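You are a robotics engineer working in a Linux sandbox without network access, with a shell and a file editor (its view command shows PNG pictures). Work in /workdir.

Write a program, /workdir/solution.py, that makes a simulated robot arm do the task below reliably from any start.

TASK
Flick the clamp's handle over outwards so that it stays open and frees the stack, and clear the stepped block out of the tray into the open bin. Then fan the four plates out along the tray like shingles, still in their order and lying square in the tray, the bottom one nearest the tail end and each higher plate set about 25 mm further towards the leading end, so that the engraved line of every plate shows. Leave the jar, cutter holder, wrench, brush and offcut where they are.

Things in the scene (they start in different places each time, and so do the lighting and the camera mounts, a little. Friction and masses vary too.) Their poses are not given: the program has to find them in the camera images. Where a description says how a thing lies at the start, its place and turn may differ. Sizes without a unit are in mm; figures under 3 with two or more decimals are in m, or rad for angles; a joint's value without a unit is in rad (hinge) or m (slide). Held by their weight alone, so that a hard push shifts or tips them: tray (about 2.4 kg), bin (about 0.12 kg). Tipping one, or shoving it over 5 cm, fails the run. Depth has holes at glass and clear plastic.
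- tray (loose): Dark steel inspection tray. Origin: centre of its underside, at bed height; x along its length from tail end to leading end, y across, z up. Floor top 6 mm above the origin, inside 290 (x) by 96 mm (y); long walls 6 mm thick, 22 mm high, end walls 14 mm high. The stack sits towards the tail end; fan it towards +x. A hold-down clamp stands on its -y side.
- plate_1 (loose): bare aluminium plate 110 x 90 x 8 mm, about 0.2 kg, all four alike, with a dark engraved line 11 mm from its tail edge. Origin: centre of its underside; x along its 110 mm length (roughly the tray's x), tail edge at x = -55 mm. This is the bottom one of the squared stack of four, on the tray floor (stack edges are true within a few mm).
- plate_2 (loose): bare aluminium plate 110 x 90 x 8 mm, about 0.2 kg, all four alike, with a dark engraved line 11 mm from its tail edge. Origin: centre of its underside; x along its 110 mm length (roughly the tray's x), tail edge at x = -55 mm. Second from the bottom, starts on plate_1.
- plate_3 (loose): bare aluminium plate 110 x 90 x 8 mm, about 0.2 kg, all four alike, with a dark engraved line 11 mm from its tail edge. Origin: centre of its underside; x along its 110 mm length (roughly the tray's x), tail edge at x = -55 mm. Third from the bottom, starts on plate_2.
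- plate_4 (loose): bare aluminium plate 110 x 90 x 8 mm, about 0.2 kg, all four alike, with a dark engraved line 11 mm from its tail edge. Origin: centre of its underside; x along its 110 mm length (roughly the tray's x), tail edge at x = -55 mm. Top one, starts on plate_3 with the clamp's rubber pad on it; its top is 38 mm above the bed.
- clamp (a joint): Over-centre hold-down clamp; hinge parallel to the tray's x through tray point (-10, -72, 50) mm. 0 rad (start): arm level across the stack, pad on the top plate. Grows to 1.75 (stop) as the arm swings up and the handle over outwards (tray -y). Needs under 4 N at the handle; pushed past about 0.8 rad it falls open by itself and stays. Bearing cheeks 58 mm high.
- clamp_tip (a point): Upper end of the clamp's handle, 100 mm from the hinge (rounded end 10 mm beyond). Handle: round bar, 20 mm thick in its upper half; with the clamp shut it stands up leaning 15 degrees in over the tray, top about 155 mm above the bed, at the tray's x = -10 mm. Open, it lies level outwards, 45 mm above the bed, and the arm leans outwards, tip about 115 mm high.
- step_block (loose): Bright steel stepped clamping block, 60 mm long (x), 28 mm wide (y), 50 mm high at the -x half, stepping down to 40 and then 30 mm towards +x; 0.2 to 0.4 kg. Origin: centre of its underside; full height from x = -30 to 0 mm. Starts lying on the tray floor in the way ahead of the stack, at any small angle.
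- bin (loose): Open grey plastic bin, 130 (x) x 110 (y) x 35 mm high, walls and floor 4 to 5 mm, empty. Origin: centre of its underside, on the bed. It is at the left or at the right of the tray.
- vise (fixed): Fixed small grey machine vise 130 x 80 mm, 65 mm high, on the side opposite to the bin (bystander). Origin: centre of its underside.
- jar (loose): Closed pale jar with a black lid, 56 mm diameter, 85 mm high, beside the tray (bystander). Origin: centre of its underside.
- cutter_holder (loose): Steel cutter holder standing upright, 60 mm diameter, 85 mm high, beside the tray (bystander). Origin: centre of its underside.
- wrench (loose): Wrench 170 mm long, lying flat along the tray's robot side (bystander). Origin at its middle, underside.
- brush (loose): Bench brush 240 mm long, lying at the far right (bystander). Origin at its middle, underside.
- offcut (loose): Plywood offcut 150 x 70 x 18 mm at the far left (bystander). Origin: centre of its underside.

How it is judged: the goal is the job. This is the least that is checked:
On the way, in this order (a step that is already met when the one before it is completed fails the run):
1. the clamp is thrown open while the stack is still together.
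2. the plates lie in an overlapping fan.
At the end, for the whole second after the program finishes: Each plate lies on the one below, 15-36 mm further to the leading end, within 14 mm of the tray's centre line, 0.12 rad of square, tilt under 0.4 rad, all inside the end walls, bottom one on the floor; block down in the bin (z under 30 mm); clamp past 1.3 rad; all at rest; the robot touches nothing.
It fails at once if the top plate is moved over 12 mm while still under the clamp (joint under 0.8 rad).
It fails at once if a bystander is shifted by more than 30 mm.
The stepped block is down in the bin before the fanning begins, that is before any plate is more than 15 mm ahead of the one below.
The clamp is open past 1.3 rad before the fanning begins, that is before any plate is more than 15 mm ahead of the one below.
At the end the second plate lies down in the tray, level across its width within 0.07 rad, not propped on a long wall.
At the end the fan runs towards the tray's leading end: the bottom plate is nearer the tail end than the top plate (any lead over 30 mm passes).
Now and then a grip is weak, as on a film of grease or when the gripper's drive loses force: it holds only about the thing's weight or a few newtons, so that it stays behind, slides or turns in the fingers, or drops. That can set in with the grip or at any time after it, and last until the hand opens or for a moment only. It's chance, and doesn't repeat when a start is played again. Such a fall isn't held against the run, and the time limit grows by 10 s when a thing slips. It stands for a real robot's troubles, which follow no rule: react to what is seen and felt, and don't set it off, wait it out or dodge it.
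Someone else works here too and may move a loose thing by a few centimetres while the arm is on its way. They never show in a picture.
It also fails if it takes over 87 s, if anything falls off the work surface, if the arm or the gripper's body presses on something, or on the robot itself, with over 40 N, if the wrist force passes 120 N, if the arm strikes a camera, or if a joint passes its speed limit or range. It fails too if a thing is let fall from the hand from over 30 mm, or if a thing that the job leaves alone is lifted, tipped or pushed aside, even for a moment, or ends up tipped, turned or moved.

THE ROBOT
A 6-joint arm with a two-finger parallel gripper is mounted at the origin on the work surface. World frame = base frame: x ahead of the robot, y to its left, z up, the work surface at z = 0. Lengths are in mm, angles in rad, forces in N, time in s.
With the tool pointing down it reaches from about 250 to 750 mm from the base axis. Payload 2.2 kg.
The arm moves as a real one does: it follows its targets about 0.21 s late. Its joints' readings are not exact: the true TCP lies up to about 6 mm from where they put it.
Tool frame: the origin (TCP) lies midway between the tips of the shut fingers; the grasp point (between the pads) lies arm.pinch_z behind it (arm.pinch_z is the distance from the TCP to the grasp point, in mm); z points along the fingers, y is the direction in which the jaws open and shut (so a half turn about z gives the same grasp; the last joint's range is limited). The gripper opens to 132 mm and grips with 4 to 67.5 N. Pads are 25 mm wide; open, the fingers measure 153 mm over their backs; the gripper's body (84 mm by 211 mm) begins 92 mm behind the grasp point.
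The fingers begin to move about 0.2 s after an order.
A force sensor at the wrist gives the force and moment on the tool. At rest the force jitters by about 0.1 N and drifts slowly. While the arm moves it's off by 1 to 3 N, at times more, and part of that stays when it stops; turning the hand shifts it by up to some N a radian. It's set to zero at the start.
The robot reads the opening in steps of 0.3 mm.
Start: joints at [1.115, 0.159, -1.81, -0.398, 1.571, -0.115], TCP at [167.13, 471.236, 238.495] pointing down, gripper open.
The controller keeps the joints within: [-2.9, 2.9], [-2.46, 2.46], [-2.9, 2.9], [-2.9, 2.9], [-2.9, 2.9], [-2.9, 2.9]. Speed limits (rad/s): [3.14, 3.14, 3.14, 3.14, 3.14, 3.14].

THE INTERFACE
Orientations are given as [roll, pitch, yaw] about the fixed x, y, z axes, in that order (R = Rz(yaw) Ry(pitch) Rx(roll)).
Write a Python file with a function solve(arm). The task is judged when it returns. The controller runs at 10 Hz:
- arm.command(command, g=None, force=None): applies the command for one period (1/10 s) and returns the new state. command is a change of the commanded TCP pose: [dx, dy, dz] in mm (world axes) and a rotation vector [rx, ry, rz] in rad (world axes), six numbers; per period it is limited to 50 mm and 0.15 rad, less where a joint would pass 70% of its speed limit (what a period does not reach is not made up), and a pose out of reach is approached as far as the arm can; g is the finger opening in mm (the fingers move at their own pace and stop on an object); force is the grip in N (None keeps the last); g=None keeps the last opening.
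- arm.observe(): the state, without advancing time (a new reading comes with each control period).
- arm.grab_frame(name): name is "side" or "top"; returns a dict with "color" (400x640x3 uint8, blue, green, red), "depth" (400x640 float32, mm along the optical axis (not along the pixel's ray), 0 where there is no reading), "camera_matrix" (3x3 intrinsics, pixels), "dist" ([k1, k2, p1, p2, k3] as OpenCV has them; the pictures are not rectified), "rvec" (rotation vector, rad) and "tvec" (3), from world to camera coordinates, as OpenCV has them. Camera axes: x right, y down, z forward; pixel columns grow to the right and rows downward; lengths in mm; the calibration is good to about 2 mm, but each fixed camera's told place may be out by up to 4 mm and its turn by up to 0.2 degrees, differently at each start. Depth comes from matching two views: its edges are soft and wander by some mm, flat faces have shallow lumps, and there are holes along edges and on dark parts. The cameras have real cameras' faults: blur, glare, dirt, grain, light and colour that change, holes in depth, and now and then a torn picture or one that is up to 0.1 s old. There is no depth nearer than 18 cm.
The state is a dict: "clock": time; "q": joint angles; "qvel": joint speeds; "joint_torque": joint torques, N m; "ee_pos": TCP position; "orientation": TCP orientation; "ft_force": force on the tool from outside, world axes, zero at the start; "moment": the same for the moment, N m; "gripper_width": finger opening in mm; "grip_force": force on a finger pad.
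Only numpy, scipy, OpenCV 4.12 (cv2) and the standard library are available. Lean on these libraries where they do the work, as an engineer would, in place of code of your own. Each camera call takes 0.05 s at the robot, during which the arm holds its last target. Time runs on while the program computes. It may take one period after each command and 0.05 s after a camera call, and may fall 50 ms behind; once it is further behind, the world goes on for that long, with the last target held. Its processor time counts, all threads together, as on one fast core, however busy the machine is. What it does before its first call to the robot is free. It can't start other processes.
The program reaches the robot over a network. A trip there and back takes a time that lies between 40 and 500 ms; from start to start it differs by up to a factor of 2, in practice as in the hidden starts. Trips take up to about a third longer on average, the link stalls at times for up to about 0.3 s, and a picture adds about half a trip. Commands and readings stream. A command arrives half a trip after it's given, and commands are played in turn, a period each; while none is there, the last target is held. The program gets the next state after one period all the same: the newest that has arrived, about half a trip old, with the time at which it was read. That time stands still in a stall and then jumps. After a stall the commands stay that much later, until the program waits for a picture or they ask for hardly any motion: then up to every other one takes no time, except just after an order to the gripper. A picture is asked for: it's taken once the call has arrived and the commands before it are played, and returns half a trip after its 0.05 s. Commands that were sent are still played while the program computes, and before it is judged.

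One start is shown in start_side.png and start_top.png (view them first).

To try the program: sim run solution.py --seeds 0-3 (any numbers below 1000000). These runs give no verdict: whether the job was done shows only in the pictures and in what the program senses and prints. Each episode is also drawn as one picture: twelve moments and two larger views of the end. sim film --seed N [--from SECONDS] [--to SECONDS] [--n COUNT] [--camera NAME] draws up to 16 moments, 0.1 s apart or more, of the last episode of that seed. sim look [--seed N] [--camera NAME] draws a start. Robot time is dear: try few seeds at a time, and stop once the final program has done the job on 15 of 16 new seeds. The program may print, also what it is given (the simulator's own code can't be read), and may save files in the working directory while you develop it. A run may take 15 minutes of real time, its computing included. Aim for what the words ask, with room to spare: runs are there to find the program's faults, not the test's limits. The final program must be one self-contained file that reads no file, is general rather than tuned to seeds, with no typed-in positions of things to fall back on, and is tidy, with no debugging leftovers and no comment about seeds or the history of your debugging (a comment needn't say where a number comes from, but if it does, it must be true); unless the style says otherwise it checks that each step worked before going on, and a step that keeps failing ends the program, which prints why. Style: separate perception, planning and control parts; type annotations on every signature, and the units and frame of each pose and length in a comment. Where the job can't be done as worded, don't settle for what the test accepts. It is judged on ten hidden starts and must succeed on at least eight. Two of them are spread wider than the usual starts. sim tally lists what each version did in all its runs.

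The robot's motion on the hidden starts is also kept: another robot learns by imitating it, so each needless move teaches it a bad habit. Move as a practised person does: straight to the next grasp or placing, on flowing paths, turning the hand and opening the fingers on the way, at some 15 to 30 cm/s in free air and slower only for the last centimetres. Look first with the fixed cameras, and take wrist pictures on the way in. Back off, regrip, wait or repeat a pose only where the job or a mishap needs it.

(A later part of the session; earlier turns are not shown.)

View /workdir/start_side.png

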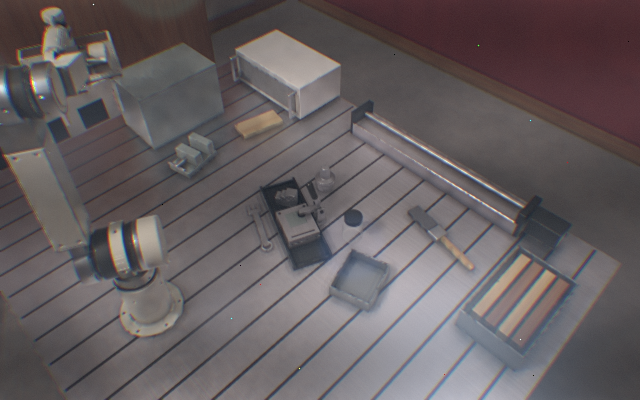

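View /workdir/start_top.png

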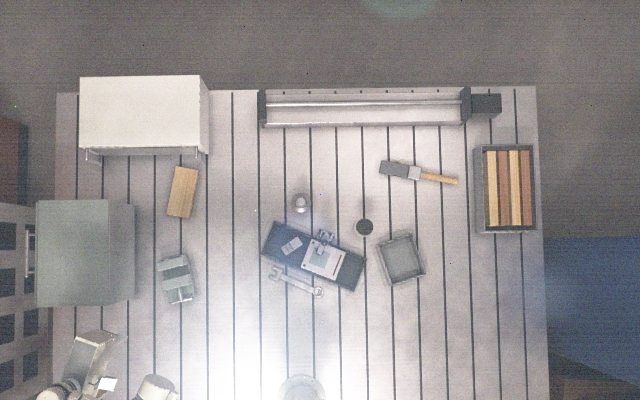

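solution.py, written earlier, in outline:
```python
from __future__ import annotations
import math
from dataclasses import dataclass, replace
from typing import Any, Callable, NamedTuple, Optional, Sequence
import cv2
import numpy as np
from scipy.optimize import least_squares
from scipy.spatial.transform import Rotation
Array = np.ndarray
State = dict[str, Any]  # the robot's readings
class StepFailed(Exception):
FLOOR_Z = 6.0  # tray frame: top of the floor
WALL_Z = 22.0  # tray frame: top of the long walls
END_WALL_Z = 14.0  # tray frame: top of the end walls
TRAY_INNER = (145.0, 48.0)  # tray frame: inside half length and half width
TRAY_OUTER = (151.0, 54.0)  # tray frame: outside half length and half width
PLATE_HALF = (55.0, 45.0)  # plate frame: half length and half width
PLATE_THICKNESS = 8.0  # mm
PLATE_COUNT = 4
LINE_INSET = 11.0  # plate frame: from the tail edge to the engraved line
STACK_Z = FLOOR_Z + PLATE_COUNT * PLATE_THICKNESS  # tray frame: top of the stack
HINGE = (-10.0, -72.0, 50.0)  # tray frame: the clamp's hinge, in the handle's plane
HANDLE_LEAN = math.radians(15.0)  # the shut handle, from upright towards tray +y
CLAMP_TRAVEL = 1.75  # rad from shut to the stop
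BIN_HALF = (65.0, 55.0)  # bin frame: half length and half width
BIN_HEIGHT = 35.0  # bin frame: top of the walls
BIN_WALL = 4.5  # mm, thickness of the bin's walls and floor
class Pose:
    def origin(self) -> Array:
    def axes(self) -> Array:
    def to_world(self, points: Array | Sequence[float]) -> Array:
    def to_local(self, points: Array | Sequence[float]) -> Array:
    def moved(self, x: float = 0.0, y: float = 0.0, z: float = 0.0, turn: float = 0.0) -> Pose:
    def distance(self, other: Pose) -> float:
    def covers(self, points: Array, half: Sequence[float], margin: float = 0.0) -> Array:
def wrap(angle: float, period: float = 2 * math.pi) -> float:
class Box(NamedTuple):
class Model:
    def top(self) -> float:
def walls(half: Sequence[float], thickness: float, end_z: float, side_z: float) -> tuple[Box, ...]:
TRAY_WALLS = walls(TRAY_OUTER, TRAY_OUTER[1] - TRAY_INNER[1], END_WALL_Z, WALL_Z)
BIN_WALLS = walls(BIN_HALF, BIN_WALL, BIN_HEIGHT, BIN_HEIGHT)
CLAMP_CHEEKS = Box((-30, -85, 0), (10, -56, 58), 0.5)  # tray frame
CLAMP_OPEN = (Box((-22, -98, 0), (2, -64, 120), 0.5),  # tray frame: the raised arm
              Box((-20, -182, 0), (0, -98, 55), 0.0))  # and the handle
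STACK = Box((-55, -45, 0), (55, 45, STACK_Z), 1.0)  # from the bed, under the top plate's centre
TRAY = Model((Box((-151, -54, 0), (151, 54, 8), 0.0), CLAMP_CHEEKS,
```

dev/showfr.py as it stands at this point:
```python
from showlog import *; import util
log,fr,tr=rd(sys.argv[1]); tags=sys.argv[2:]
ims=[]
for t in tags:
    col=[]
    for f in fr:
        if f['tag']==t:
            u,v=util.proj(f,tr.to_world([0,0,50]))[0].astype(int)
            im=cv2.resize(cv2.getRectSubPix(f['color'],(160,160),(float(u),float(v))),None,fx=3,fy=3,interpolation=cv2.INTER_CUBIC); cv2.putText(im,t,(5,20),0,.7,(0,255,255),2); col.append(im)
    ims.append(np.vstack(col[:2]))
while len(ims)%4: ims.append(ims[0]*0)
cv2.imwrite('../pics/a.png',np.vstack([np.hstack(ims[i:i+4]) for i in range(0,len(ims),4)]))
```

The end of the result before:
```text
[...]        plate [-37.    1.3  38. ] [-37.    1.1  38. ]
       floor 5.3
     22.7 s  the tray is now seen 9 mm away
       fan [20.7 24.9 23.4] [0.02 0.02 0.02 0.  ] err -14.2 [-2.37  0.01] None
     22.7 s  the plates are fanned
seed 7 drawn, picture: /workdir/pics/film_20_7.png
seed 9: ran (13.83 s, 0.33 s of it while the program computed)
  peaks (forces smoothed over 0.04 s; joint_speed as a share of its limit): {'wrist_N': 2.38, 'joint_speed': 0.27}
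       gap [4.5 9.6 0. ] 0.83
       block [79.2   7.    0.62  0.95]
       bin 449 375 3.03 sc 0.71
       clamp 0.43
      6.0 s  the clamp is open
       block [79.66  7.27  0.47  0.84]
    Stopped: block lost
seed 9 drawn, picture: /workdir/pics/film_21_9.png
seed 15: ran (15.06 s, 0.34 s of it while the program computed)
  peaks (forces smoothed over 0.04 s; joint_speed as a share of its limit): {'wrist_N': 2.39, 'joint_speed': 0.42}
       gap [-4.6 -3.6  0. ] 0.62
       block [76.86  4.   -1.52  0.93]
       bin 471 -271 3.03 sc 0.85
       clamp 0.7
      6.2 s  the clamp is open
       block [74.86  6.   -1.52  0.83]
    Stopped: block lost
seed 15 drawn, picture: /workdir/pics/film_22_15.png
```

```bash
cd /workdir/dev; cat > sl.py <<'E'
import sys; sys.path.insert(0,'..')
import pickle, util; from solution import *
import io,contextlib
class A:
    def __init__(s,fr): s.fr=fr; s.i=0
    def grab_frame(s,n): s.i+=1; f=s.fr[s.i-1]; assert f['name']==n; return f
def rd(n):
    log,fr=pickle.load(open(f'/workdir/data/run{n}.pkl','rb')); c=Cameras(A(fr))
    with contextlib.redirect_stdout(io.StringIO()): sc=c.survey()
    return log,fr,c,sc
if __name__=='__main__':
  if sys.argv[1]=='pic':
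    rows=[]
    for n in sys.argv[2:]:
        log,fr,c,sc=rd(n); ims=[]
        for f in fr[2:]:
            p=(f['state']['ee_pos']+sc.tray.origin)/2; p[2]=30
            u,v=util.proj(f,p)[0]
            im=cv2.resize(cv2.getRectSubPix(f['color'],(190,150),(float(u),float(v))),None,fx=2.5,fy=2.5,interpolation=cv2.INTER_CUBIC); im=cv2.convertScaleAbs(im,alpha=130/im.mean()); cv2.putText(im,'%s %.1f'%(n,f['state']['clock']),(5,20),0,.7,(0,255,255),2); ims.append(im)
        while len(ims)%4: ims.append(ims[0]*0)
        rows+=[np.hstack(ims[i:i+4]) for i in range(0,len(ims),4)]
    cv2.imwrite('../pics/a.png',np.vstack(rows))
  else:
    log,fr,c,sc=rd(sys.argv[1]); tr=sc.tray; np.set_printoptions(precision=1,suppress=True,floatmode='fixed')
    for l in log:
        if float(sys.argv[2])<=l['clock']<=float(sys.argv[3]): print('%.2f'%l['clock'],tr.to_local(l['cmd']),tr.to_local(l['ee_pos']),l['ft_force']@tr.axes,'%.1f %.1f'%(l['gripper_width'],l['grip_force']),l['g'] if l['g'] is not None else '')
E
python3 sl.py pic _0 _7 _9 _15; python3 sl.py _0 13.5 20; echo; python3 sl.py _7 15 21.5; echo; python3 sl.py _9 7.5 10.5; echo;python3 sl.py _15 7.5 11
```

View /workdir/pics/a.png

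```text
13.59 [-110.2   -0.0  100.0] [-152.9   -0.7  107.2] [ 0.5 -0.2 -0.5] 26.0 0.0 
13.95 [-110.2   -0.0   96.9] [-115.8    0.5  102.6] [-0.1  0.3  0.2] 26.0 0.0 
14.03 [-110.2   -0.0   87.8] [-113.3    0.7  101.6] [0.2 0.1 0.1] 26.0 0.0 
14.12 [-110.2   -0.0   72.5] [-111.7    0.4  100.7] [ 0.2 -0.0  0.2] 26.0 0.0 26.0
14.25 [-110.2   -0.0   55.6] [-110.6   -1.9   97.9] [ 0.0 -0.6  0.9] 26.0 0.0 
14.35 [-110.2   -0.0   44.8] [-110.2   -2.5   90.1] [ 0.2 -0.5  0.8] 26.0 0.0 
14.44 [-110.2   -0.0   39.6] [-110.0   -1.9   78.3] [ 0.5 -0.1 -0.7] 26.0 0.0 
14.53 [-110.2   -0.0   35.7] [-109.9   -1.5   65.7] [ 0.6 -0.5  0.1] 26.0 0.0 
14.65 [-110.2   -0.0   31.9] [-109.9   -0.9   52.4] [-0.3 -0.2 -0.2] 26.0 0.0 
14.75 [-110.2   -0.0   28.0] [-109.9   -0.7   44.8] [-0.1 -0.3 -0.1] 26.0 0.0 
14.85 [-110.2   -0.0   24.1] [-109.9   -0.6   39.4] [-0.0 -0.0 -0.3] 26.0 0.0 
14.95 [-110.2   -0.0   20.2] [-109.9   -0.5   34.9] [-0.1 -0.2 -0.1] 26.0 0.0 
15.03 [-110.2   -0.0   16.4] [-109.9   -0.4   31.4] [-0.1 -0.3  0.1] 26.0 0.0 
15.14 [-110.2   -0.0   12.5] [-109.9   -0.3   27.0] [0.1 0.3 0.1] 26.0 0.0 
15.25 [-110.2   -0.0   11.0] [-109.9   -0.2   22.6] [ 0.4 -0.3  0.1] 26.0 0.0 
15.33 [-110.2   -0.0   10.0] [-109.9   -0.2   19.3] [ 0.1 -0.0 -0.4] 26.0 0.0 
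15.43 [-110.2   -0.0    9.0] [-109.9   -0.0   16.0] [ 0.3 -0.6  0.1] 26.0 0.0 
15.54 [-110.2   -0.0    8.0] [-109.9    0.0   13.2] [-0.1 -0.2 -0.0] 26.0 0.0 
15.65 [-110.2   -0.0    7.1] [-109.9   -0.0   11.7] [-0.1 -0.8 -0.1] 26.0 0.0 
15.72 [-110.2   -0.0    6.1] [-109.8   -0.1   10.9] [ 0.4 -0.5  0.3] 26.0 0.0 
15.85 [-110.2   -0.0    5.1] [-109.4   -0.0    9.5] [ 0.3 -0.3  0.1] 26.0 0.0 
15.94 [-110.2   -0.0    4.2] [-109.4   -0.0    8.5] [ 0.3 -0.2 -0.0] 26.0 0.0 
16.03 [-110.2   -0.0    3.2] [-109.4   -0.0    7.6] [ 0.2 -0.4  0.2] 26.0 0.0 
16.15 [-110.2   -0.0    2.2] [-109.4   -0.0    6.5] [ 0.2 -0.3 -0.0] 26.0 0.0 
16.25 [-110.2   -0.0    1.3] [-109.4    0.0    5.5] [ 0.0 -0.4  0.1] 26.0 0.0 
16.35 [-110.2   -0.0    0.3] [-109.4   -0.4    5.3] [-0.3  5.3 10.7] 26.0 5.3 
16.40 [-109.4   -0.4    7.8] [-109.4   -0.8    5.3] [-0.9  6.0 13.4] 26.0 6.6 
16.55 [-109.3   -0.0    7.8] [-109.5   -2.0    5.3] [-1.1  7.0 21.5] 26.0 10.7 
16.65 [-104.7   -0.0    7.8] [-109.5   -2.5    5.3] [-1.2  6.7 22.5] 26.0 11.2 
16.75 [-99.8  -0.0   7.8] [-109.5   -2.4    5.3] [-1.1  4.3 20.9] 26.0 10.5 
16.85 [-94.8  -0.0   7.8] [-109.4   -1.8    5.4] [-1.1 -4.9  6.9] 26.0 3.4 
16.95 [-89.8  -0.0   7.8] [-108.6   -0.7    5.3] [-6.1 -1.9  7.2] 26.0 3.7 
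17.05 [-87.2  -0.0   7.8] [-106.2    0.1    5.3] [-7.4 -1.3  8.4] 26.0 4.1 
17.12 [-87.2  -0.0   7.8] [-103.3    0.5    5.3] [-6.7 -0.9 10.2] 26.0 4.7 
17.25 [-88.1   0.0  10.5] [-97.6   1.0   5.3] [-6.1 -0.8  7.6] 26.0 3.7 
17.34 [-89.4  -0.0  14.9] [-93.9   1.4   5.3] [-5.3 -1.1  5.6] 26.0 3.0 
17.45 [-86.4  -0.0  15.8] [-91.2   1.6   5.4] [-5.3 -1.0  5.8] 26.0 3.0 
17.54 [-81.2   0.0  15.8] [-90.2   2.1   5.4] [-1.4 -2.0  2.0] 26.0 1.2 
17.64 [-76.0   0.0  15.8] [-88.7   4.2   6.6] [ 0.4  0.2 -1.1] 26.0 0.0 
17.74 [-70.8  -0.0  15.8] [-87.3   2.7  10.9] [-0.5  0.0  0.0] 26.0 0.0 
17.85 [-65.6  -0.0  15.8] [-84.2   1.0  14.3] [ 0.3 -0.4 -0.1] 26.0 0.0 
17.94 [-62.7  -0.0  15.8] [-80.3   0.6  15.4] [ 0.3 -0.1  0.4] 26.0 0.0 
18.05 [-62.7  -0.0  15.8] [-75.1   0.4  16.1] [-0.1 -0.2  0.1] 26.0 0.0 
18.12 [-63.6   0.0  18.5] [-71.5   0.3  16.4] [-0.5  0.1 -1.0] 26.0 0.2 
18.23 [-64.9  -0.0  22.9] [-66.9  -0.1  17.1] [-1.2 -0.1 -0.9] 26.0 0.4 
18.35 [-61.9  -0.0  23.8] [-63.9  -0.2  17.5] [-0.5 -0.6 -0.4] 26.0 0.4 
18.38 [-56.7   0.0  23.8] [-63.7  -0.2  17.5] [-0.5 -0.5  0.0] 26.0 0.4 
18.55 [-51.5   0.0  23.8] [-63.3   0.6  19.5] [-0.4  0.1 -0.3] 26.0 0.2 
18.62 [-46.3  -0.0  23.8] [-63.0   0.2  21.6] [ 0.1  0.2 -0.4] 26.0 0.0 
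18.74 [-41.1   0.0  23.8] [-60.2  -0.1  23.7] [-0.9 -0.3 -0.0] 26.0 0.3 
18.85 [-38.2   0.0  23.8] [-55.7  -0.1  24.3] [-0.3  0.1 -0.7] 26.0 0.3 
18.94 [-38.2   0.0  23.8] [-51.2  -0.2  24.9] [-0.3 -0.4 -0.4] 26.0 0.3 
19.04 [-39.1   0.0  26.5] [-46.1  -0.5  25.7] [-0.7 -0.0 -0.4] 26.0 0.2 
19.13 [-40.4   0.0  30.9] [-42.1  -0.8  26.4] [-0.6 -0.2 -0.3] 26.0 0.2 
19.23 [-37.4   0.0  31.8] [-39.4  -0.9  26.8] [-0.1  0.1 -0.2] 26.0 0.2 
19.35 [-32.2   0.0  31.8] [-38.7  -0.4  26.7] [-0.3 -0.7 -0.0] 26.0 0.2 
19.42 [-27.0   0.0  31.8] [-38.8   0.6  26.1] [-0.1 -0.1 -0.8] 26.0 0.0 
19.52 [-21.8   0.0  31.8] [-38.6   0.9  28.0] [-0.3 -0.4 -0.2] 26.0 0.2 
19.63 [-16.6   0.0  31.8] [-36.1   0.3  30.6] [-0.1  0.1 -0.1] 26.0 0.1 
19.73 [-13.7   0.0  31.8] [-32.3   0.0  31.7] [-0.4  0.1 -0.1] 26.0 0.1 
19.82 [-13.7   0.0  31.8] [-27.5  -0.1  32.5] [-0.6 -0.0 -0.5] 26.0 0.1 
19.94 [-15.7   0.0  33.7] [-21.6  -0.5  33.7] [-0.4 -0.2 -0.3] 26.0 0.1 

15.46 [-119.5    0.0   96.9] [-116.6    1.8  101.4] [ 0.5  0.1 -0.3] 26.0 0.0 
15.55 [-119.5    0.0   87.8] [-117.8    0.9  101.1] [0.0 0.3 0.0] 26.0 0.0 
15.66 [-119.5    0.0   72.5] [-118.5    0.5  100.6] [-0.1  0.4  0.3] 26.0 0.0 26.0
15.73 [-119.5    0.0   55.6] [-118.8    0.9   99.0] [-0.2  0.3 -0.5] 26.0 0.0 
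15.87 [-119.5    0.0   44.8] [-118.8   -3.1   94.0] [ 0.7 -0.0  1.7] 26.0 0.0 
15.94 [-119.5    0.0   39.6] [-118.9   -3.4   86.0] [0.2 1.0 0.6] 26.0 0.0 
16.04 [-119.5    0.0   35.7] [-119.0   -2.8   72.1] [0.4 0.5 1.1] 26.0 0.0 
16.13 [-119.5    0.0   31.9] [-119.0   -2.3   60.1] [ 0.4 -0.0 -0.5] 26.0 0.0 
16.23 [-119.5    0.0   28.0] [-119.0   -1.9   50.3] [-0.3 -0.0 -1.1] 26.0 0.0 
16.34 [-119.5    0.0   24.1] [-119.1   -1.4   43.0] [-0.3  0.5 -0.9] 26.0 0.0 
16.46 [-119.5    0.0   20.2] [-119.1   -0.9   37.2] [-0.0  0.2  0.1] 26.0 0.0 
16.55 [-119.5    0.0   16.4] [-119.1   -0.7   33.2] [ 0.5 -0.4 -0.0] 26.0 0.0 
16.67 [-119.5    0.0   12.5] [-119.1   -0.5   28.3] [ 0.5 -0.0  0.4] 26.0 0.0 
16.76 [-119.5    0.0   11.0] [-119.1   -0.4   24.7] [ 0.3 -0.1 -0.4] 26.0 0.0 
16.85 [-119.5    0.0   10.0] [-119.1   -0.3   21.2] [-0.1  0.0  0.1] 26.0 0.0 
16.97 [-119.5    0.0    9.0] [-119.1   -0.2   16.8] [ 0.3  0.3 -0.2] 26.0 0.0 
17.02 [-119.5    0.0    8.0] [-119.1   -0.1   15.0] [ 0.1 -0.0 -0.1] 26.0 0.0 
17.16 [-119.5    0.0    7.1] [-119.1   -0.1   12.3] [-0.2  0.1  0.3] 26.0 0.0 
17.26 [-119.5    0.0    6.1] [-119.1   -0.2   11.1] [0.0 0.0 0.1] 26.0 0.0 
17.37 [-119.5    0.0    5.1] [-119.1   -0.2    9.9] [0.1 0.1 0.3] 26.0 0.0 
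17.45 [-119.5    0.0    4.2] [-119.1   -0.2    9.1] [-0.0  0.1  0.1] 26.0 0.0 
17.57 [-119.5    0.0    3.2] [-119.0   -0.2    7.9] [ 0.1  0.1 -0.2] 26.0 0.0 
17.65 [-119.5    0.0    2.2] [-119.0   -0.1    7.0] [ 0.1  0.1 -0.0] 26.0 0.0 
17.77 [-119.5    0.0    1.3] [-119.0   -0.1    5.9] [ 0.3  0.1 -0.0] 26.0 0.0 
17.86 [-119.5    0.0    0.3] [-119.0   -0.4    5.3] [-0.5  4.7  9.1] 26.0 4.6 
17.97 [-119.0   -0.4    7.8] [-119.0   -1.2    5.3] [-1.7  5.7 15.3] 26.0 7.6 
18.04 [-118.4   -0.0    7.8] [-119.0   -1.9    5.4] [-2.3  6.6 20.1] 26.0 9.9 
18.12 [-113.8    0.0    7.8] [-119.0   -2.5    5.4] [-2.3  6.9 22.3] 26.0 11.2 
18.26 [-108.9    0.0    7.8] [-119.0   -2.4    5.4] [-1.9  2.4 17.6] 26.0 8.9 
18.35 [-104.0    0.0    7.8] [-119.0   -1.7    5.4] [ 0.5 -3.8  6.4] 26.0 3.2 
18.47 [-99.1   0.0   7.8] [-118.9   -0.7    5.4] [-2.0 -3.1  6.3] 26.0 3.1 
18.56 [-96.5   0.0   7.8] [-118.2   -0.1    5.4] [-7.7 -0.1 10.6] 26.0 5.3 
18.67 [-96.5   0.0   7.8] [-114.6    0.3    5.4] [-6.3 -0.8  6.4] 26.0 3.5 
18.76 [-97.4  -0.0  10.6] [-110.4    0.8    5.4] [-4.0 -0.6  4.2] 26.0 2.2 
18.85 [-98.7   0.0  15.0] [-106.2    1.3    5.5] [-3.0 -0.9  4.2] 26.0 1.7 
18.97 [-95.7   0.0  15.8] [-100.9    1.8    5.5] [-1.4 -0.3  0.9] 26.0 0.5 
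19.02 [-90.5   0.0  15.8] [-99.0   2.3   6.0] [ 0.4 -0.0 -0.8] 26.0 0.0 
19.17 [-85.3  -0.0  15.8] [-97.4   1.4  10.9] [-0.2 -0.5 -0.3] 26.0 0.0 
19.26 [-80.1  -0.0  15.8] [-96.0   0.5  14.0] [-0.4 -0.0  0.3] 26.0 0.0 
19.37 [-74.9   0.0  15.8] [-92.7   0.2  15.6] [-0.2  0.4 -0.6] 26.0 0.2 
19.45 [-72.0   0.0  15.8] [-89.2   0.3  16.0] [-1.4  0.3 -1.1] 26.0 0.5 
19.55 [-72.0   0.0  15.8] [-84.4  -0.0  16.7] [-0.9  0.2 -1.0] 26.0 0.4 
19.66 [-72.9  -0.0  18.6] [-78.9  -0.5  17.6] [-0.9  0.3 -0.9] 26.0 0.4 
19.77 [-74.2   0.0  23.0] [-74.7  -0.8  18.4] [-0.7  0.2 -0.7] 26.0 0.4 
19.85 [-71.2   0.0  23.8] [-73.0  -0.8  18.6] [-0.3 -0.0 -0.7] 26.0 0.4 
19.97 [-66.0  -0.0  23.8] [-72.5  -0.3  18.3] [-0.2 -0.1  0.3] 26.0 0.1 
20.07 [-60.8  -0.0  23.8] [-72.7   1.0  18.9] [ 0.2  0.1 -0.4] 26.0 0.0 
20.17 [-55.6  -0.0  23.8] [-71.8   0.6  21.5] [-0.5 -0.1 -0.2] 26.0 0.4 
20.27 [-50.4   0.0  23.8] [-68.7   0.1  23.3] [-0.2  0.2 -0.4] 26.0 0.3 
20.37 [-47.5   0.0  23.8] [-64.3  -0.1  24.1] [-0.2  0.4 -0.7] 26.0 0.3 
20.46 [-47.5   0.0  23.8] [-59.7  -0.3  24.9] [-0.7  0.5 -0.9] 26.0 0.3 
20.57 [-48.4  -0.0  26.6] [-54.3  -0.7  26.0] [-0.7  0.4 -0.6] 26.0 0.3 
20.66 [-49.7   0.0  31.0] [-50.6  -1.0  26.8] [-0.3  0.1 -0.6] 26.0 0.2 
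20.77 [-46.7   0.0  31.8] [-48.3  -1.0  27.2] [-0.4  0.0 -0.1] 26.0 0.2 
20.87 [-41.5   0.0  31.8] [-48.0  -0.4  26.8] [ 0.1 -0.0  0.3] 26.0 0.0 
20.97 [-36.3  -0.0  31.8] [-48.3   1.1  26.5] [ 0.1  0.4 -0.4] 26.0 0.0 
21.06 [-31.1  -0.0  31.8] [-47.6   0.8  28.7] [-1.1 -0.2 -0.8] 26.0 0.2 
21.16 [-25.9   0.0  31.8] [-44.5   0.1  30.9] [-2.6 -0.1 -0.5] 26.0 0.2 
21.25 [-23.0   0.0  31.8] [-40.6  -0.0  31.8] [-0.2 -0.2 -0.6] 26.0 0.2 
21.35 [-23.0   0.0  31.8] [-35.6  -0.3  32.9] [ 0.2  0.2 -0.4] 26.0 0.1 
21.47 [-25.0   0.0  33.8] [-29.7  -0.8  34.3] [-0.1  0.7 -0.1] 26.0 0.1 

7.58 [77.0  5.9 40.0] [77.4  5.5 56.9] [ 2.1  0.5 -0.0] 64.0 0.0 
7.65 [77.0  5.9 36.3] [77.3  5.4 53.5] [1.8 0.3 0.1] 64.0 0.0 
7.79 [77.0  5.9 32.5] [77.4  5.5 47.7] [ 1.8 -0.1 -0.2] 64.0 0.0 
7.88 [77.0  5.9 30.0] [77.4  5.5 44.4] [ 2.2  0.0 -0.5] 64.0 0.0 
7.99 [77.0  5.9 30.0] [77.4  5.5 39.8] [ 2.1  0.0 -0.0] 64.0 0.0 0.0
8.09 [77.0  5.9 30.0] [77.3  5.6 36.2] [ 1.9  0.2 -0.1] 64.0 0.0 
8.18 [77.0  5.9 30.0] [77.3  5.7 33.5] [ 1.7  0.1 -0.3] 64.0 0.0 
8.28 [77.0  5.9 30.0] [77.3  5.7 32.0] [ 1.8  0.1 -0.2] 63.7 0.0 
8.38 [77.0  5.9 30.0] [77.3  5.6 31.4] [ 1.8  0.2 -0.1] 44.4 0.0 
8.49 [77.0  5.9 30.0] [77.2  5.5 31.3] [2.1 0.7 1.4] 29.1 46.8 
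8.59 [77.0  5.9 33.1] [77.2  5.5 31.3] [2.3 0.9 2.2] 29.1 46.7 
8.69 [77.0  5.9 42.5] [77.2  5.5 31.2] [1.9 0.8 0.9] 28.0 10.4 
8.78 [77.0  5.9 58.2] [77.2  5.5 31.1] [1.6 0.4 0.5] 28.0 8.4 
8.88 [77.9  6.0 73.4] [77.2  5.5 31.1] [ 1.5 -0.9  0.3] 28.0 8.3 
8.99 [82.7  6.8 82.3] [77.9  8.7 33.9] [ 2.1 -0.7 -2.3] 28.0 8.3 
9.09 [91.9  8.4 86.6] [78.1  9.9 44.7] [ 1.6  1.8 -1.9] 28.0 8.3 
9.19 [106.9  10.8  87.0] [78.6  8.6 58.8] [ 2.1 -0.1 -0.1] 13.6 0.0 
9.82 [106.9  10.8  90.1] [106.7   9.9  87.9] [2.0 0.2 0.0] 0.6 0.0 
9.97 [106.9  10.8  99.5] [107.0  10.2  87.9] [ 2.1  0.1 -0.3] 0.6 0.0 
10.03 [106.9  10.8 115.1] [107.1  10.4  88.1] [ 2.0 -0.0 -0.5] 0.6 0.0 
10.17 [108.4  12.0 132.1] [107.4  12.3  90.2] [ 2.1  0.2 -0.2] 0.6 0.0 
10.27 [113.5  16.0 143.1] [107.8  14.4  95.6] [ 1.9  0.5 -1.6] 0.6 0.0 
10.37 [122.5  22.9 149.8] [107.9  13.4 108.3] [ 2.0 -0.4 -0.6] 0.6 0.0 
10.43 [136.6  33.9 152.2] [108.5  13.4 116.7] [ 1.2 -0.4 -0.3] 0.6 0.0 

7.54 [76.7  9.1 48.5] [79.0  6.4 90.1] [-1.7 -0.9  0.6] 60.0 0.0 
7.66 [76.7  9.1 44.6] [78.5  7.2 75.2] [-2.0 -1.0 -0.0] 60.0 0.0 
7.72 [76.7  9.1 40.6] [78.4  7.5 69.0] [-2.0 -1.7 -0.3] 60.0 0.0 
7.87 [76.7  9.1 36.7] [77.9  8.2 58.9] [-2.3 -2.4  0.1] 60.0 0.0 
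7.96 [76.7  9.1 32.7] [77.7  8.5 53.9] [-1.7 -1.3 -0.4] 60.0 0.0 
8.06 [76.7  9.1 30.0] [77.6  8.7 49.2] [-1.3 -1.3  0.9] 60.0 0.0 
8.15 [76.7  9.1 30.0] [77.5  8.8 45.1] [-1.6 -1.0  0.7] 60.0 0.0 0.0
8.27 [76.7  9.1 30.0] [77.4  9.0 40.2] [-1.6 -1.3  0.3] 60.0 0.0 
8.35 [76.7  9.1 30.0] [77.4  9.1 36.9] [-1.6 -0.9  0.1] 60.0 0.0 
8.44 [76.7  9.1 30.0] [77.3  9.2 33.8] [-1.7 -1.6 -0.2] 60.0 0.0 
8.57 [76.7  9.1 30.0] [77.3  9.3 31.8] [-1.8 -1.4 -0.0] 55.5 0.0 
8.66 [76.7  9.1 30.0] [77.4  9.2 31.4] [-1.6 -1.5  0.1] 34.0 0.0 
8.68 [76.7  9.1 30.0] [77.7  9.3 31.4] [5.6 2.4 1.8] 29.4 1.1 
8.84 [76.7  9.1 33.2] [77.6  9.1 31.4] [-1.9 -0.2  2.5] 27.7 50.0 
8.95 [76.7  9.1 42.8] [77.7  9.0 31.3] [-1.4 -1.1  1.4] 28.0 14.1 
9.04 [76.7  9.1 58.8] [77.7  9.0 31.2] [-1.2 -1.5  1.4] 28.0 12.9 
9.15 [76.0  9.0 75.0] [77.7  9.0 31.2] [-1.1 -1.6  1.1] 28.0 12.8 
9.18 [71.2  8.4 84.6] [77.7  9.0 31.2] [-1.1 -1.6  1.3] 28.0 12.8 
9.18 [61.5  7.2 89.4] [77.7  9.0 31.2] [-1.1 -1.6  1.3] 28.0 12.8 
9.43 [45.3  5.1 90.0] [74.9 13.4 41.0] [-1.1 -1.1 -2.9] 28.0 12.8 
9.52 [22.7  2.2 90.0] [75.3 12.4 53.2] [-1.2 -1.2 -0.3] 27.2 12.5 
9.66 [-3.8 -1.2 90.0] [76.4 10.8 69.9] [-1.3 -0.7 -0.2] 1.4 0.0 
10.55 [-3.8 -1.2 93.2] [-2.4 -1.0 90.9] [-1.3 -1.2  0.2] 0.6 0.0 
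10.63 [ -3.8  -1.2 102.7] [-2.7 -1.1 90.8] [-1.3 -1.3  0.2] 0.6 0.0 
10.71 [ -3.8  -1.2 118.7] [-2.9 -1.1 90.9] [-1.4 -1.6  0.0] 0.6 0.0 
10.84 [ -5.4  -0.8 134.6] [-2.9 -1.5 92.3] [-1.3 -1.5 -0.0] 0.6 0.0 
10.94 [-10.4   0.2 144.7] [-3.8  0.2 95.1] [-1.6 -1.2 -0.8] 0.6 0.0 
10.94 [-19.1   1.9 150.3] [-3.8  0.2 95.1] [-1.6 -1.2 -0.8] 0.6 0.0
```

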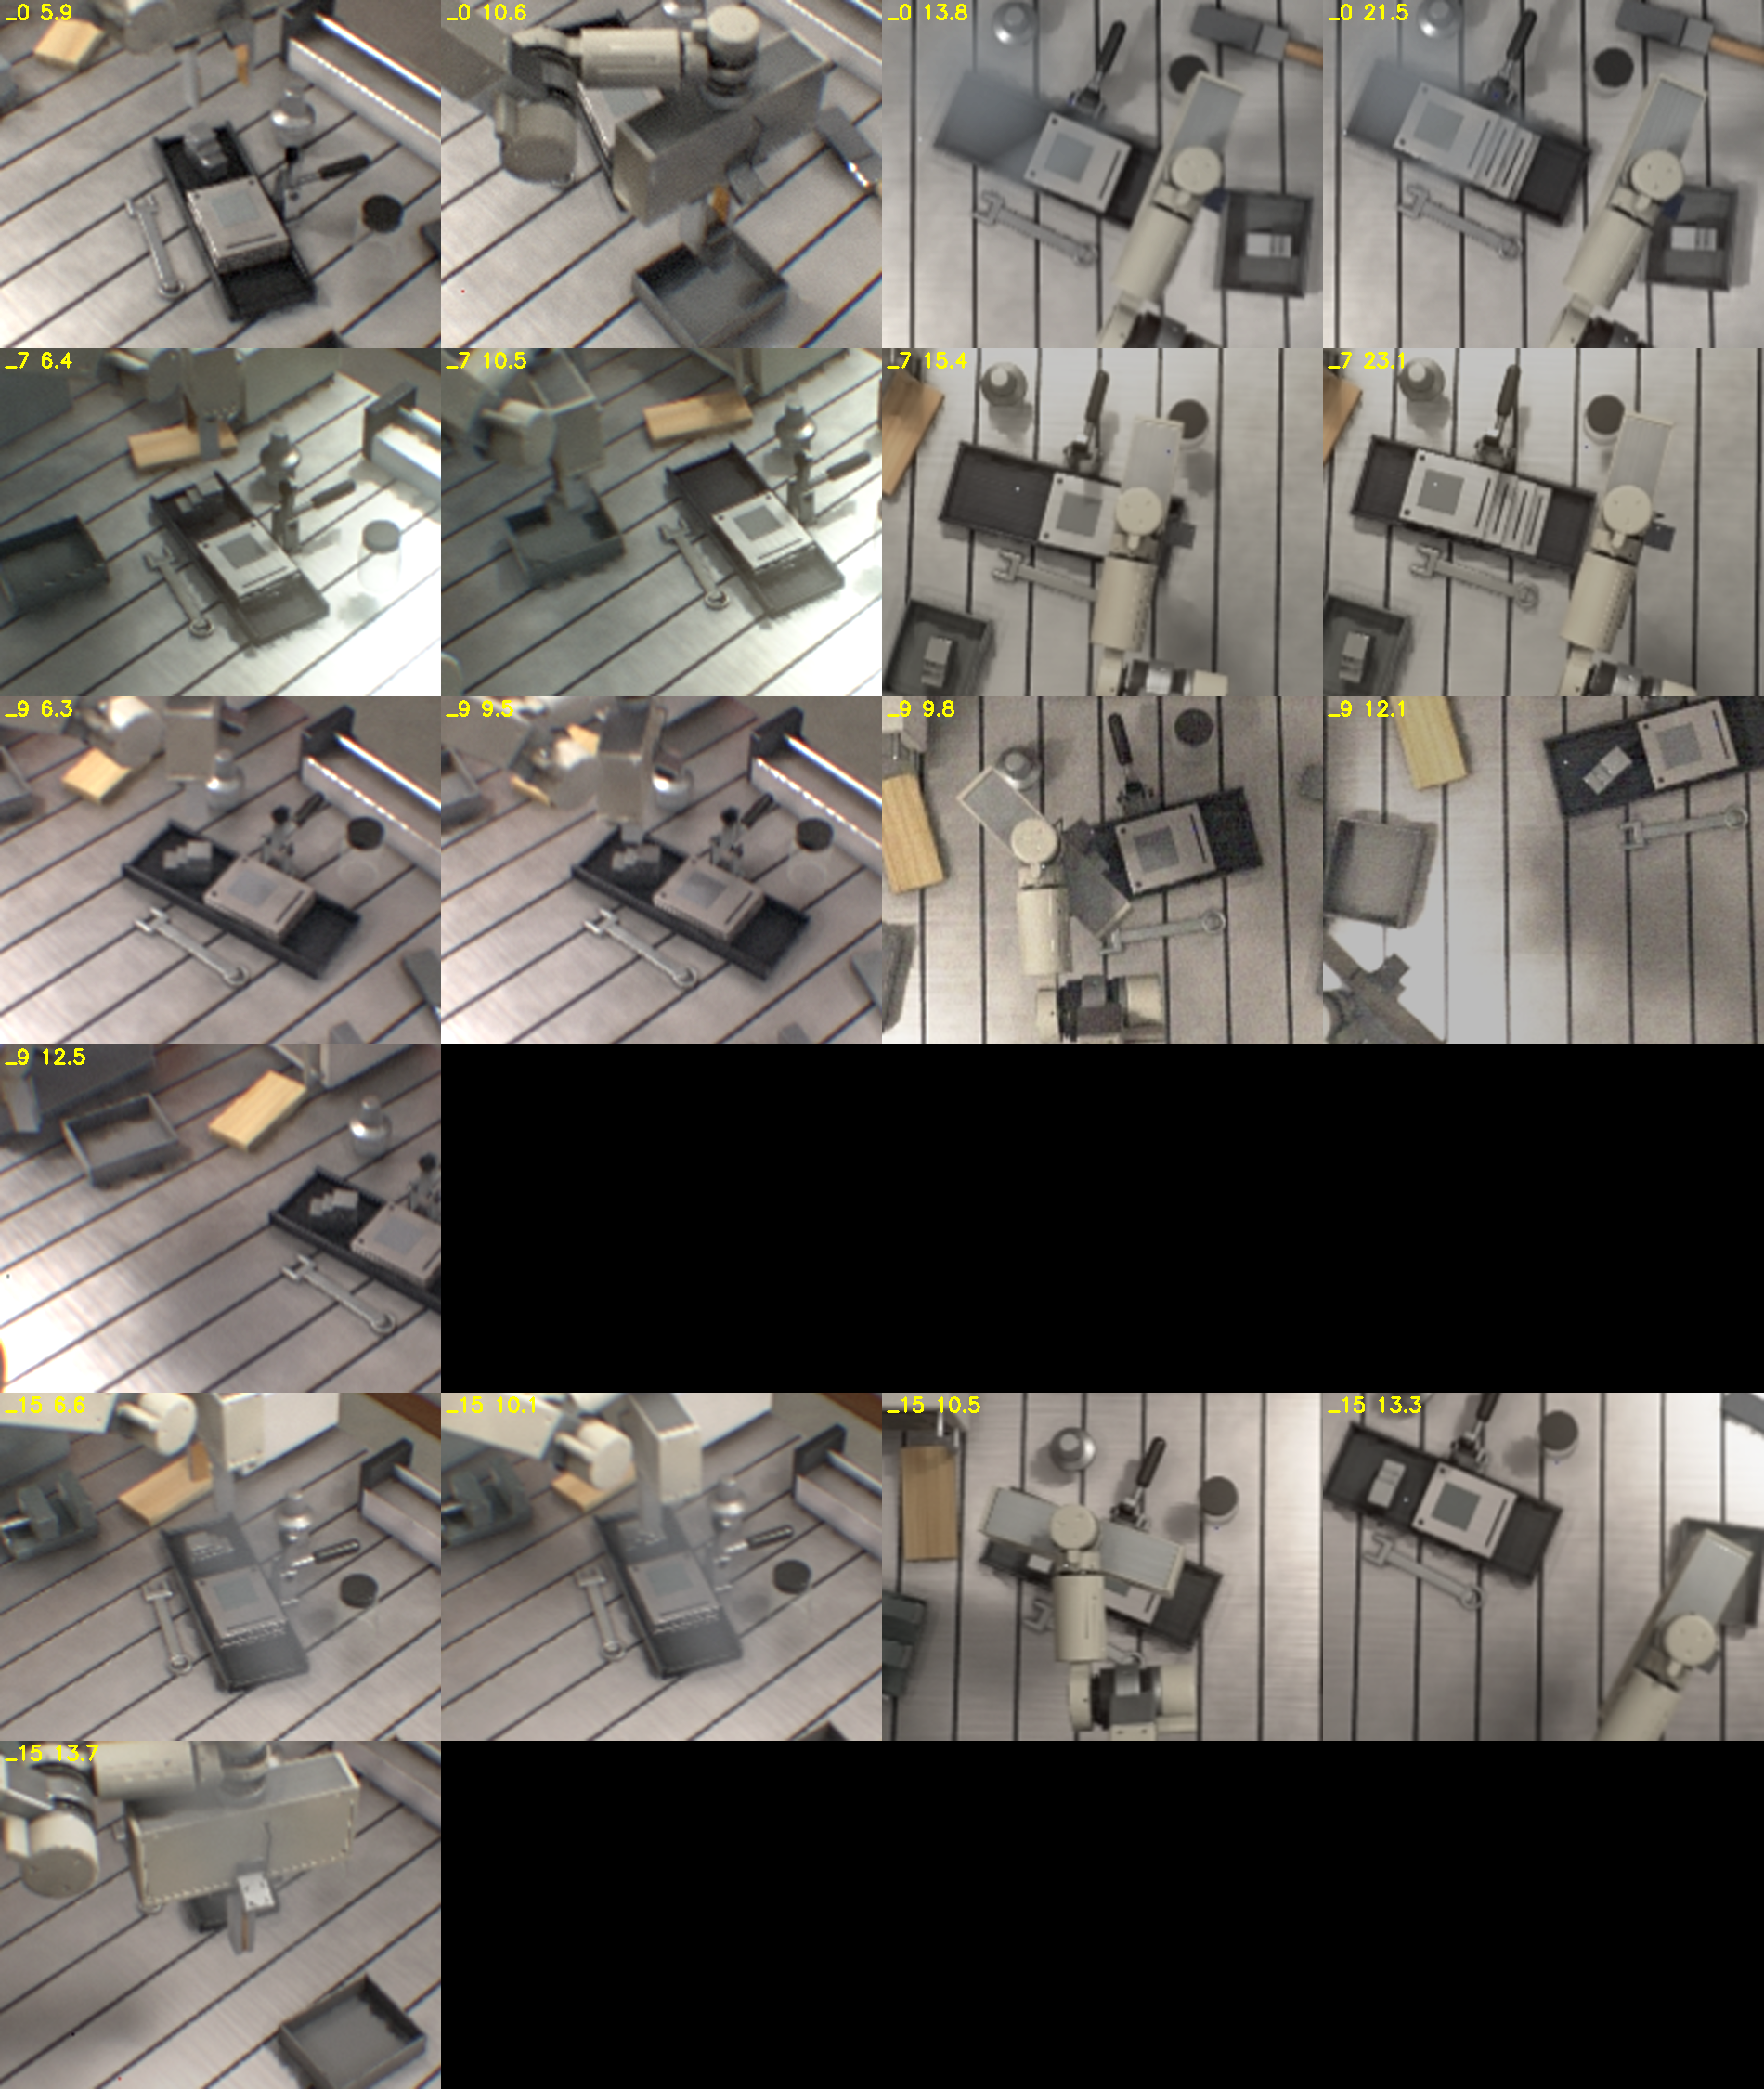

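```bash
cd /workdir/dev; cat > t6.py <<'E'
from sl import *
import solution as S_
from dataclasses import replace
def feats(view,tray):
    out=[]
    for ang,rs in ((0,(85,106)),(1.75,(60,101))):
        a=ang-HANDLE_LEAN
        along=np.arange(*rs,4.0)[:,None]*(0,-math.sin(a),math.cos(a)); across=np.arange(-27.,28,3)[:,None]*(1.,0,0)
        P=tray.to_world(HINGE+along[:,None]+across[None]); g,h=view.sample(P); pr=np.median(g,axis=0)
        c=h[:,7:12]
        out.append('r%.2f nan%.2f h%4.0f p%.2f'%(np.median(pr[7:12])/np.median(np.r_[pr[:4],pr[-4:]]),np.isnan(c).mean(),np.nanmedian(c) if np.isfinite(c).any() else -1,np.mean(c<P[:,7:12,2]-25)))
    return ' | '.join(out)
for s in range(16):
    fr=util.load(s); c=Cameras(A(fr))
    with contextlib.redirect_stdout(io.StringIO()): sc=c.survey()
    T,S=[View(f,c.shifts[f['name']]) for f in fr[:2]]
    o=[]
    for share in (.5,.7,.9):
        r=replace(UPRIGHT,model=replace(UPRIGHT.model,depth_share=share))
        b,q=match_block(S,r,sc.tray.moved(x=88,z=6),(45,36)); o.append('%4.1f %5.2f %.2f'%(b.pose.distance(sc.block.pose),wrap(b.pose.yaw-sc.block.pose.yaw),q))
    print(s,'shut T',feats(T,sc.tray),'  S',feats(S,sc.tray),'   ',' ; '.join(o))
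for n in ('_0','_7','_9','_15'):
    log,fr,c,sc=rd(n)
    for f in fr[2:]: print(n,f['name'],feats(View(f,c.shifts[f['name']]),sc.tray))
E
python3 t6.py
```

```text
0 shut T r0.68 nan0.03 h 138 p0.10 | r1.00 nan0.00 h  -3 p1.00   S r0.48 nan0.57 h 129 p0.03 | r1.09 nan0.00 h  -5 p1.00      5.8  3.03 0.73 ;  7.8  3.03 0.81 ;  7.8  3.03 0.89
1 shut T r1.06 nan0.60 h 142 p0.00 | r1.03 nan0.02 h  -2 p0.98   S r0.44 nan0.47 h 140 p0.00 | r1.00 nan0.02 h  -4 p0.98      2.8  0.00 0.83 ;  2.8  0.00 0.88 ;  2.1 -0.05 0.93
2 shut T r0.59 nan0.13 h 137 p0.07 | r1.06 nan0.00 h  -7 p1.00   S r0.40 nan0.00 h 139 p0.00 | r0.98 nan0.00 h   2 p1.00      5.0  0.01 0.65 ;  3.7  0.01 0.70 ;  3.3  0.01 0.75
3 shut T r0.59 nan0.13 h 133 p0.20 | r1.00 nan0.00 h  -2 p1.00   S r0.29 nan0.03 h 139 p0.00 | r1.05 nan0.00 h  -6 p1.00      1.0  0.11 0.67 ;  2.2 -0.05 0.78 ;  3.7 -0.15 0.90
4 shut T r1.08 nan0.27 h 136 p0.07 | r1.01 nan0.00 h   2 p1.00   S r0.82 nan0.03 h 131 p0.00 | r0.95 nan0.00 h  -2 p1.00      3.8 -0.05 0.78 ;  1.8 -0.05 0.81 ;  1.8 -0.05 0.86
5 shut T r1.09 nan0.20 h 135 p0.13 | r1.04 nan0.02 h  -0 p0.98   S r0.53 nan0.10 h 132 p0.07 | r1.03 nan0.04 h   2 p0.96      1.9  0.00 0.80 ;  1.8  0.15 0.86 ;  1.8  0.15 0.92
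6 shut T r1.26 nan0.43 h 143 p0.00 | r0.92 nan0.00 h  -1 p1.00   S r0.56 nan0.07 h 136 p0.00 | r1.06 nan0.00 h   0 p1.00      4.2  0.11 0.86 ;  4.2  0.11 0.87 ;  3.2  0.16 0.88
7 shut T r0.40 nan0.00 h 117 p0.43 | r0.81 nan0.00 h  -6 p1.00   S r0.72 nan0.70 h 126 p0.00 | r1.00 nan0.00 h  -1 p1.00      4.0 -0.06 0.75 ;  2.0 -0.06 0.83 ;  2.5 -0.16 0.92
8 shut T r0.78 nan0.13 h 140 p0.23 | r1.03 nan0.00 h  -1 p1.00   S r0.54 nan0.00 h 130 p0.27 | r1.02 nan0.02 h  -5 p0.98      2.4  0.05 0.92 ;  2.3  0.05 0.93 ;  4.4  0.00 0.95
9 shut T r0.67 nan0.00 h 134 p0.27 | r1.02 nan0.04 h   2 p0.96   S r0.46 nan0.10 h 136 p0.10 | r0.95 nan0.00 h   1 p1.00      1.3 -0.15 0.83 ;  0.9 -0.15 0.86 ;  1.2 -0.21 0.89
10 shut T r0.83 nan0.27 h 130 p0.07 | r1.04 nan0.00 h  -2 p1.00   S r0.56 nan0.53 h 136 p0.00 | r1.00 nan0.00 h  -4 p1.00      3.0  0.05 0.85 ;  3.0  0.05 0.88 ;  3.0  0.06 0.92
11 shut T r0.90 nan0.27 h 137 p0.10 | r1.00 nan0.02 h  -3 p0.98   S r0.84 nan0.20 h 140 p0.00 | r1.00 nan0.00 h   2 p1.00      2.8 -0.05 0.90 ;  2.8 -0.05 0.90 ;  7.2 -3.04 0.92
12 shut T r0.49 nan0.10 h 140 p0.03 | r1.00 nan0.02 h  -5 p0.98   S r1.01 nan0.43 h 128 p0.00 | r1.02 nan0.00 h   0 p1.00      2.3  0.00 0.84 ;  0.6  0.15 0.88 ;  1.5  0.15 0.91
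13 shut T r0.64 nan0.40 h 139 p0.00 | r0.98 nan0.00 h  -2 p1.00   S r0.37 nan0.03 h 131 p0.17 | r1.01 nan0.02 h  -5 p0.98      0.9  0.00 0.83 ;  0.9  0.00 0.88 ;  1.1  0.00 0.93
14 shut T r0.77 nan0.20 h 141 p0.00 | r0.99 nan0.02 h  -2 p0.98   S r0.39 nan0.13 h 129 p0.03 | r1.04 nan0.00 h   2 p1.00      1.4  0.06 0.87 ;  0.6  0.11 0.91 ;  0.6  0.11 0.94
15 shut T r0.48 nan0.03 h 142 p0.03 | r1.00 nan0.00 h  -3 p1.00   S r0.86 nan0.17 h 140 p0.00 | r1.02 nan0.00 h  -7 p1.00      4.1  0.00 0.83 ;  4.1  0.00 0.86 ;  4.9  0.00 0.90
_0 side r0.94 nan0.00 h   4 p1.00 | r0.26 nan0.00 h  49 p0.02
_0 side r0.74 nan0.87 h 190 p0.07 | r0.71 nan0.00 h 381 p0.00
_0 top r1.04 nan0.50 h  25 p0.50 | r0.35 nan0.22 h  56 p0.00
_0 top r0.94 nan0.33 h  19 p0.67 | r1.42 nan0.13 h   7 p0.78
_7 side r0.80 nan0.00 h  12 p1.00 | r0.39 nan0.11 h  48 p0.04
_7 side r0.79 nan0.00 h  19 p1.00 | r0.39 nan0.07 h  51 p0.04
_7 top r0.43 nan0.00 h  15 p1.00 | r0.36 nan0.02 h  51 p0.00
_7 top r0.95 nan0.00 h  16 p1.00 | r0.36 nan0.18 h  45 p0.22
_9 side r1.26 nan0.53 h   9 p0.47 | r0.43 nan0.44 h  55 p0.00
_9 side r1.23 nan0.23 h   6 p0.77 | r0.39 nan0.16 h  53 p0.15
_9 top r0.95 nan0.00 h  23 p1.00 | r0.37 nan0.00 h  59 p0.00
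_9 top r0.89 nan0.00 h  39 p1.00 | r0.42 nan0.00 h  57 p0.00
_9 side r1.24 nan0.00 h  30 p1.00 | r0.43 nan0.38 h  55 p0.00
_15 side r1.06 nan0.07 h   9 p0.93 | r0.70 nan0.02 h  39 p0.29
_15 side r1.03 nan0.30 h   7 p0.70 | r0.69 nan0.04 h  45 p0.11
_15 top r0.80 nan1.00 h  -1 p0.00 | r0.33 nan0.02 h  53 p0.00
_15 top r0.53 nan0.00 h  27 p1.00 | r0.33 nan0.02 h  53 p0.00
_15 side r0.90 nan0.00 h 451 p0.00 | r1.04 nan0.00 h 387 p0.00
```

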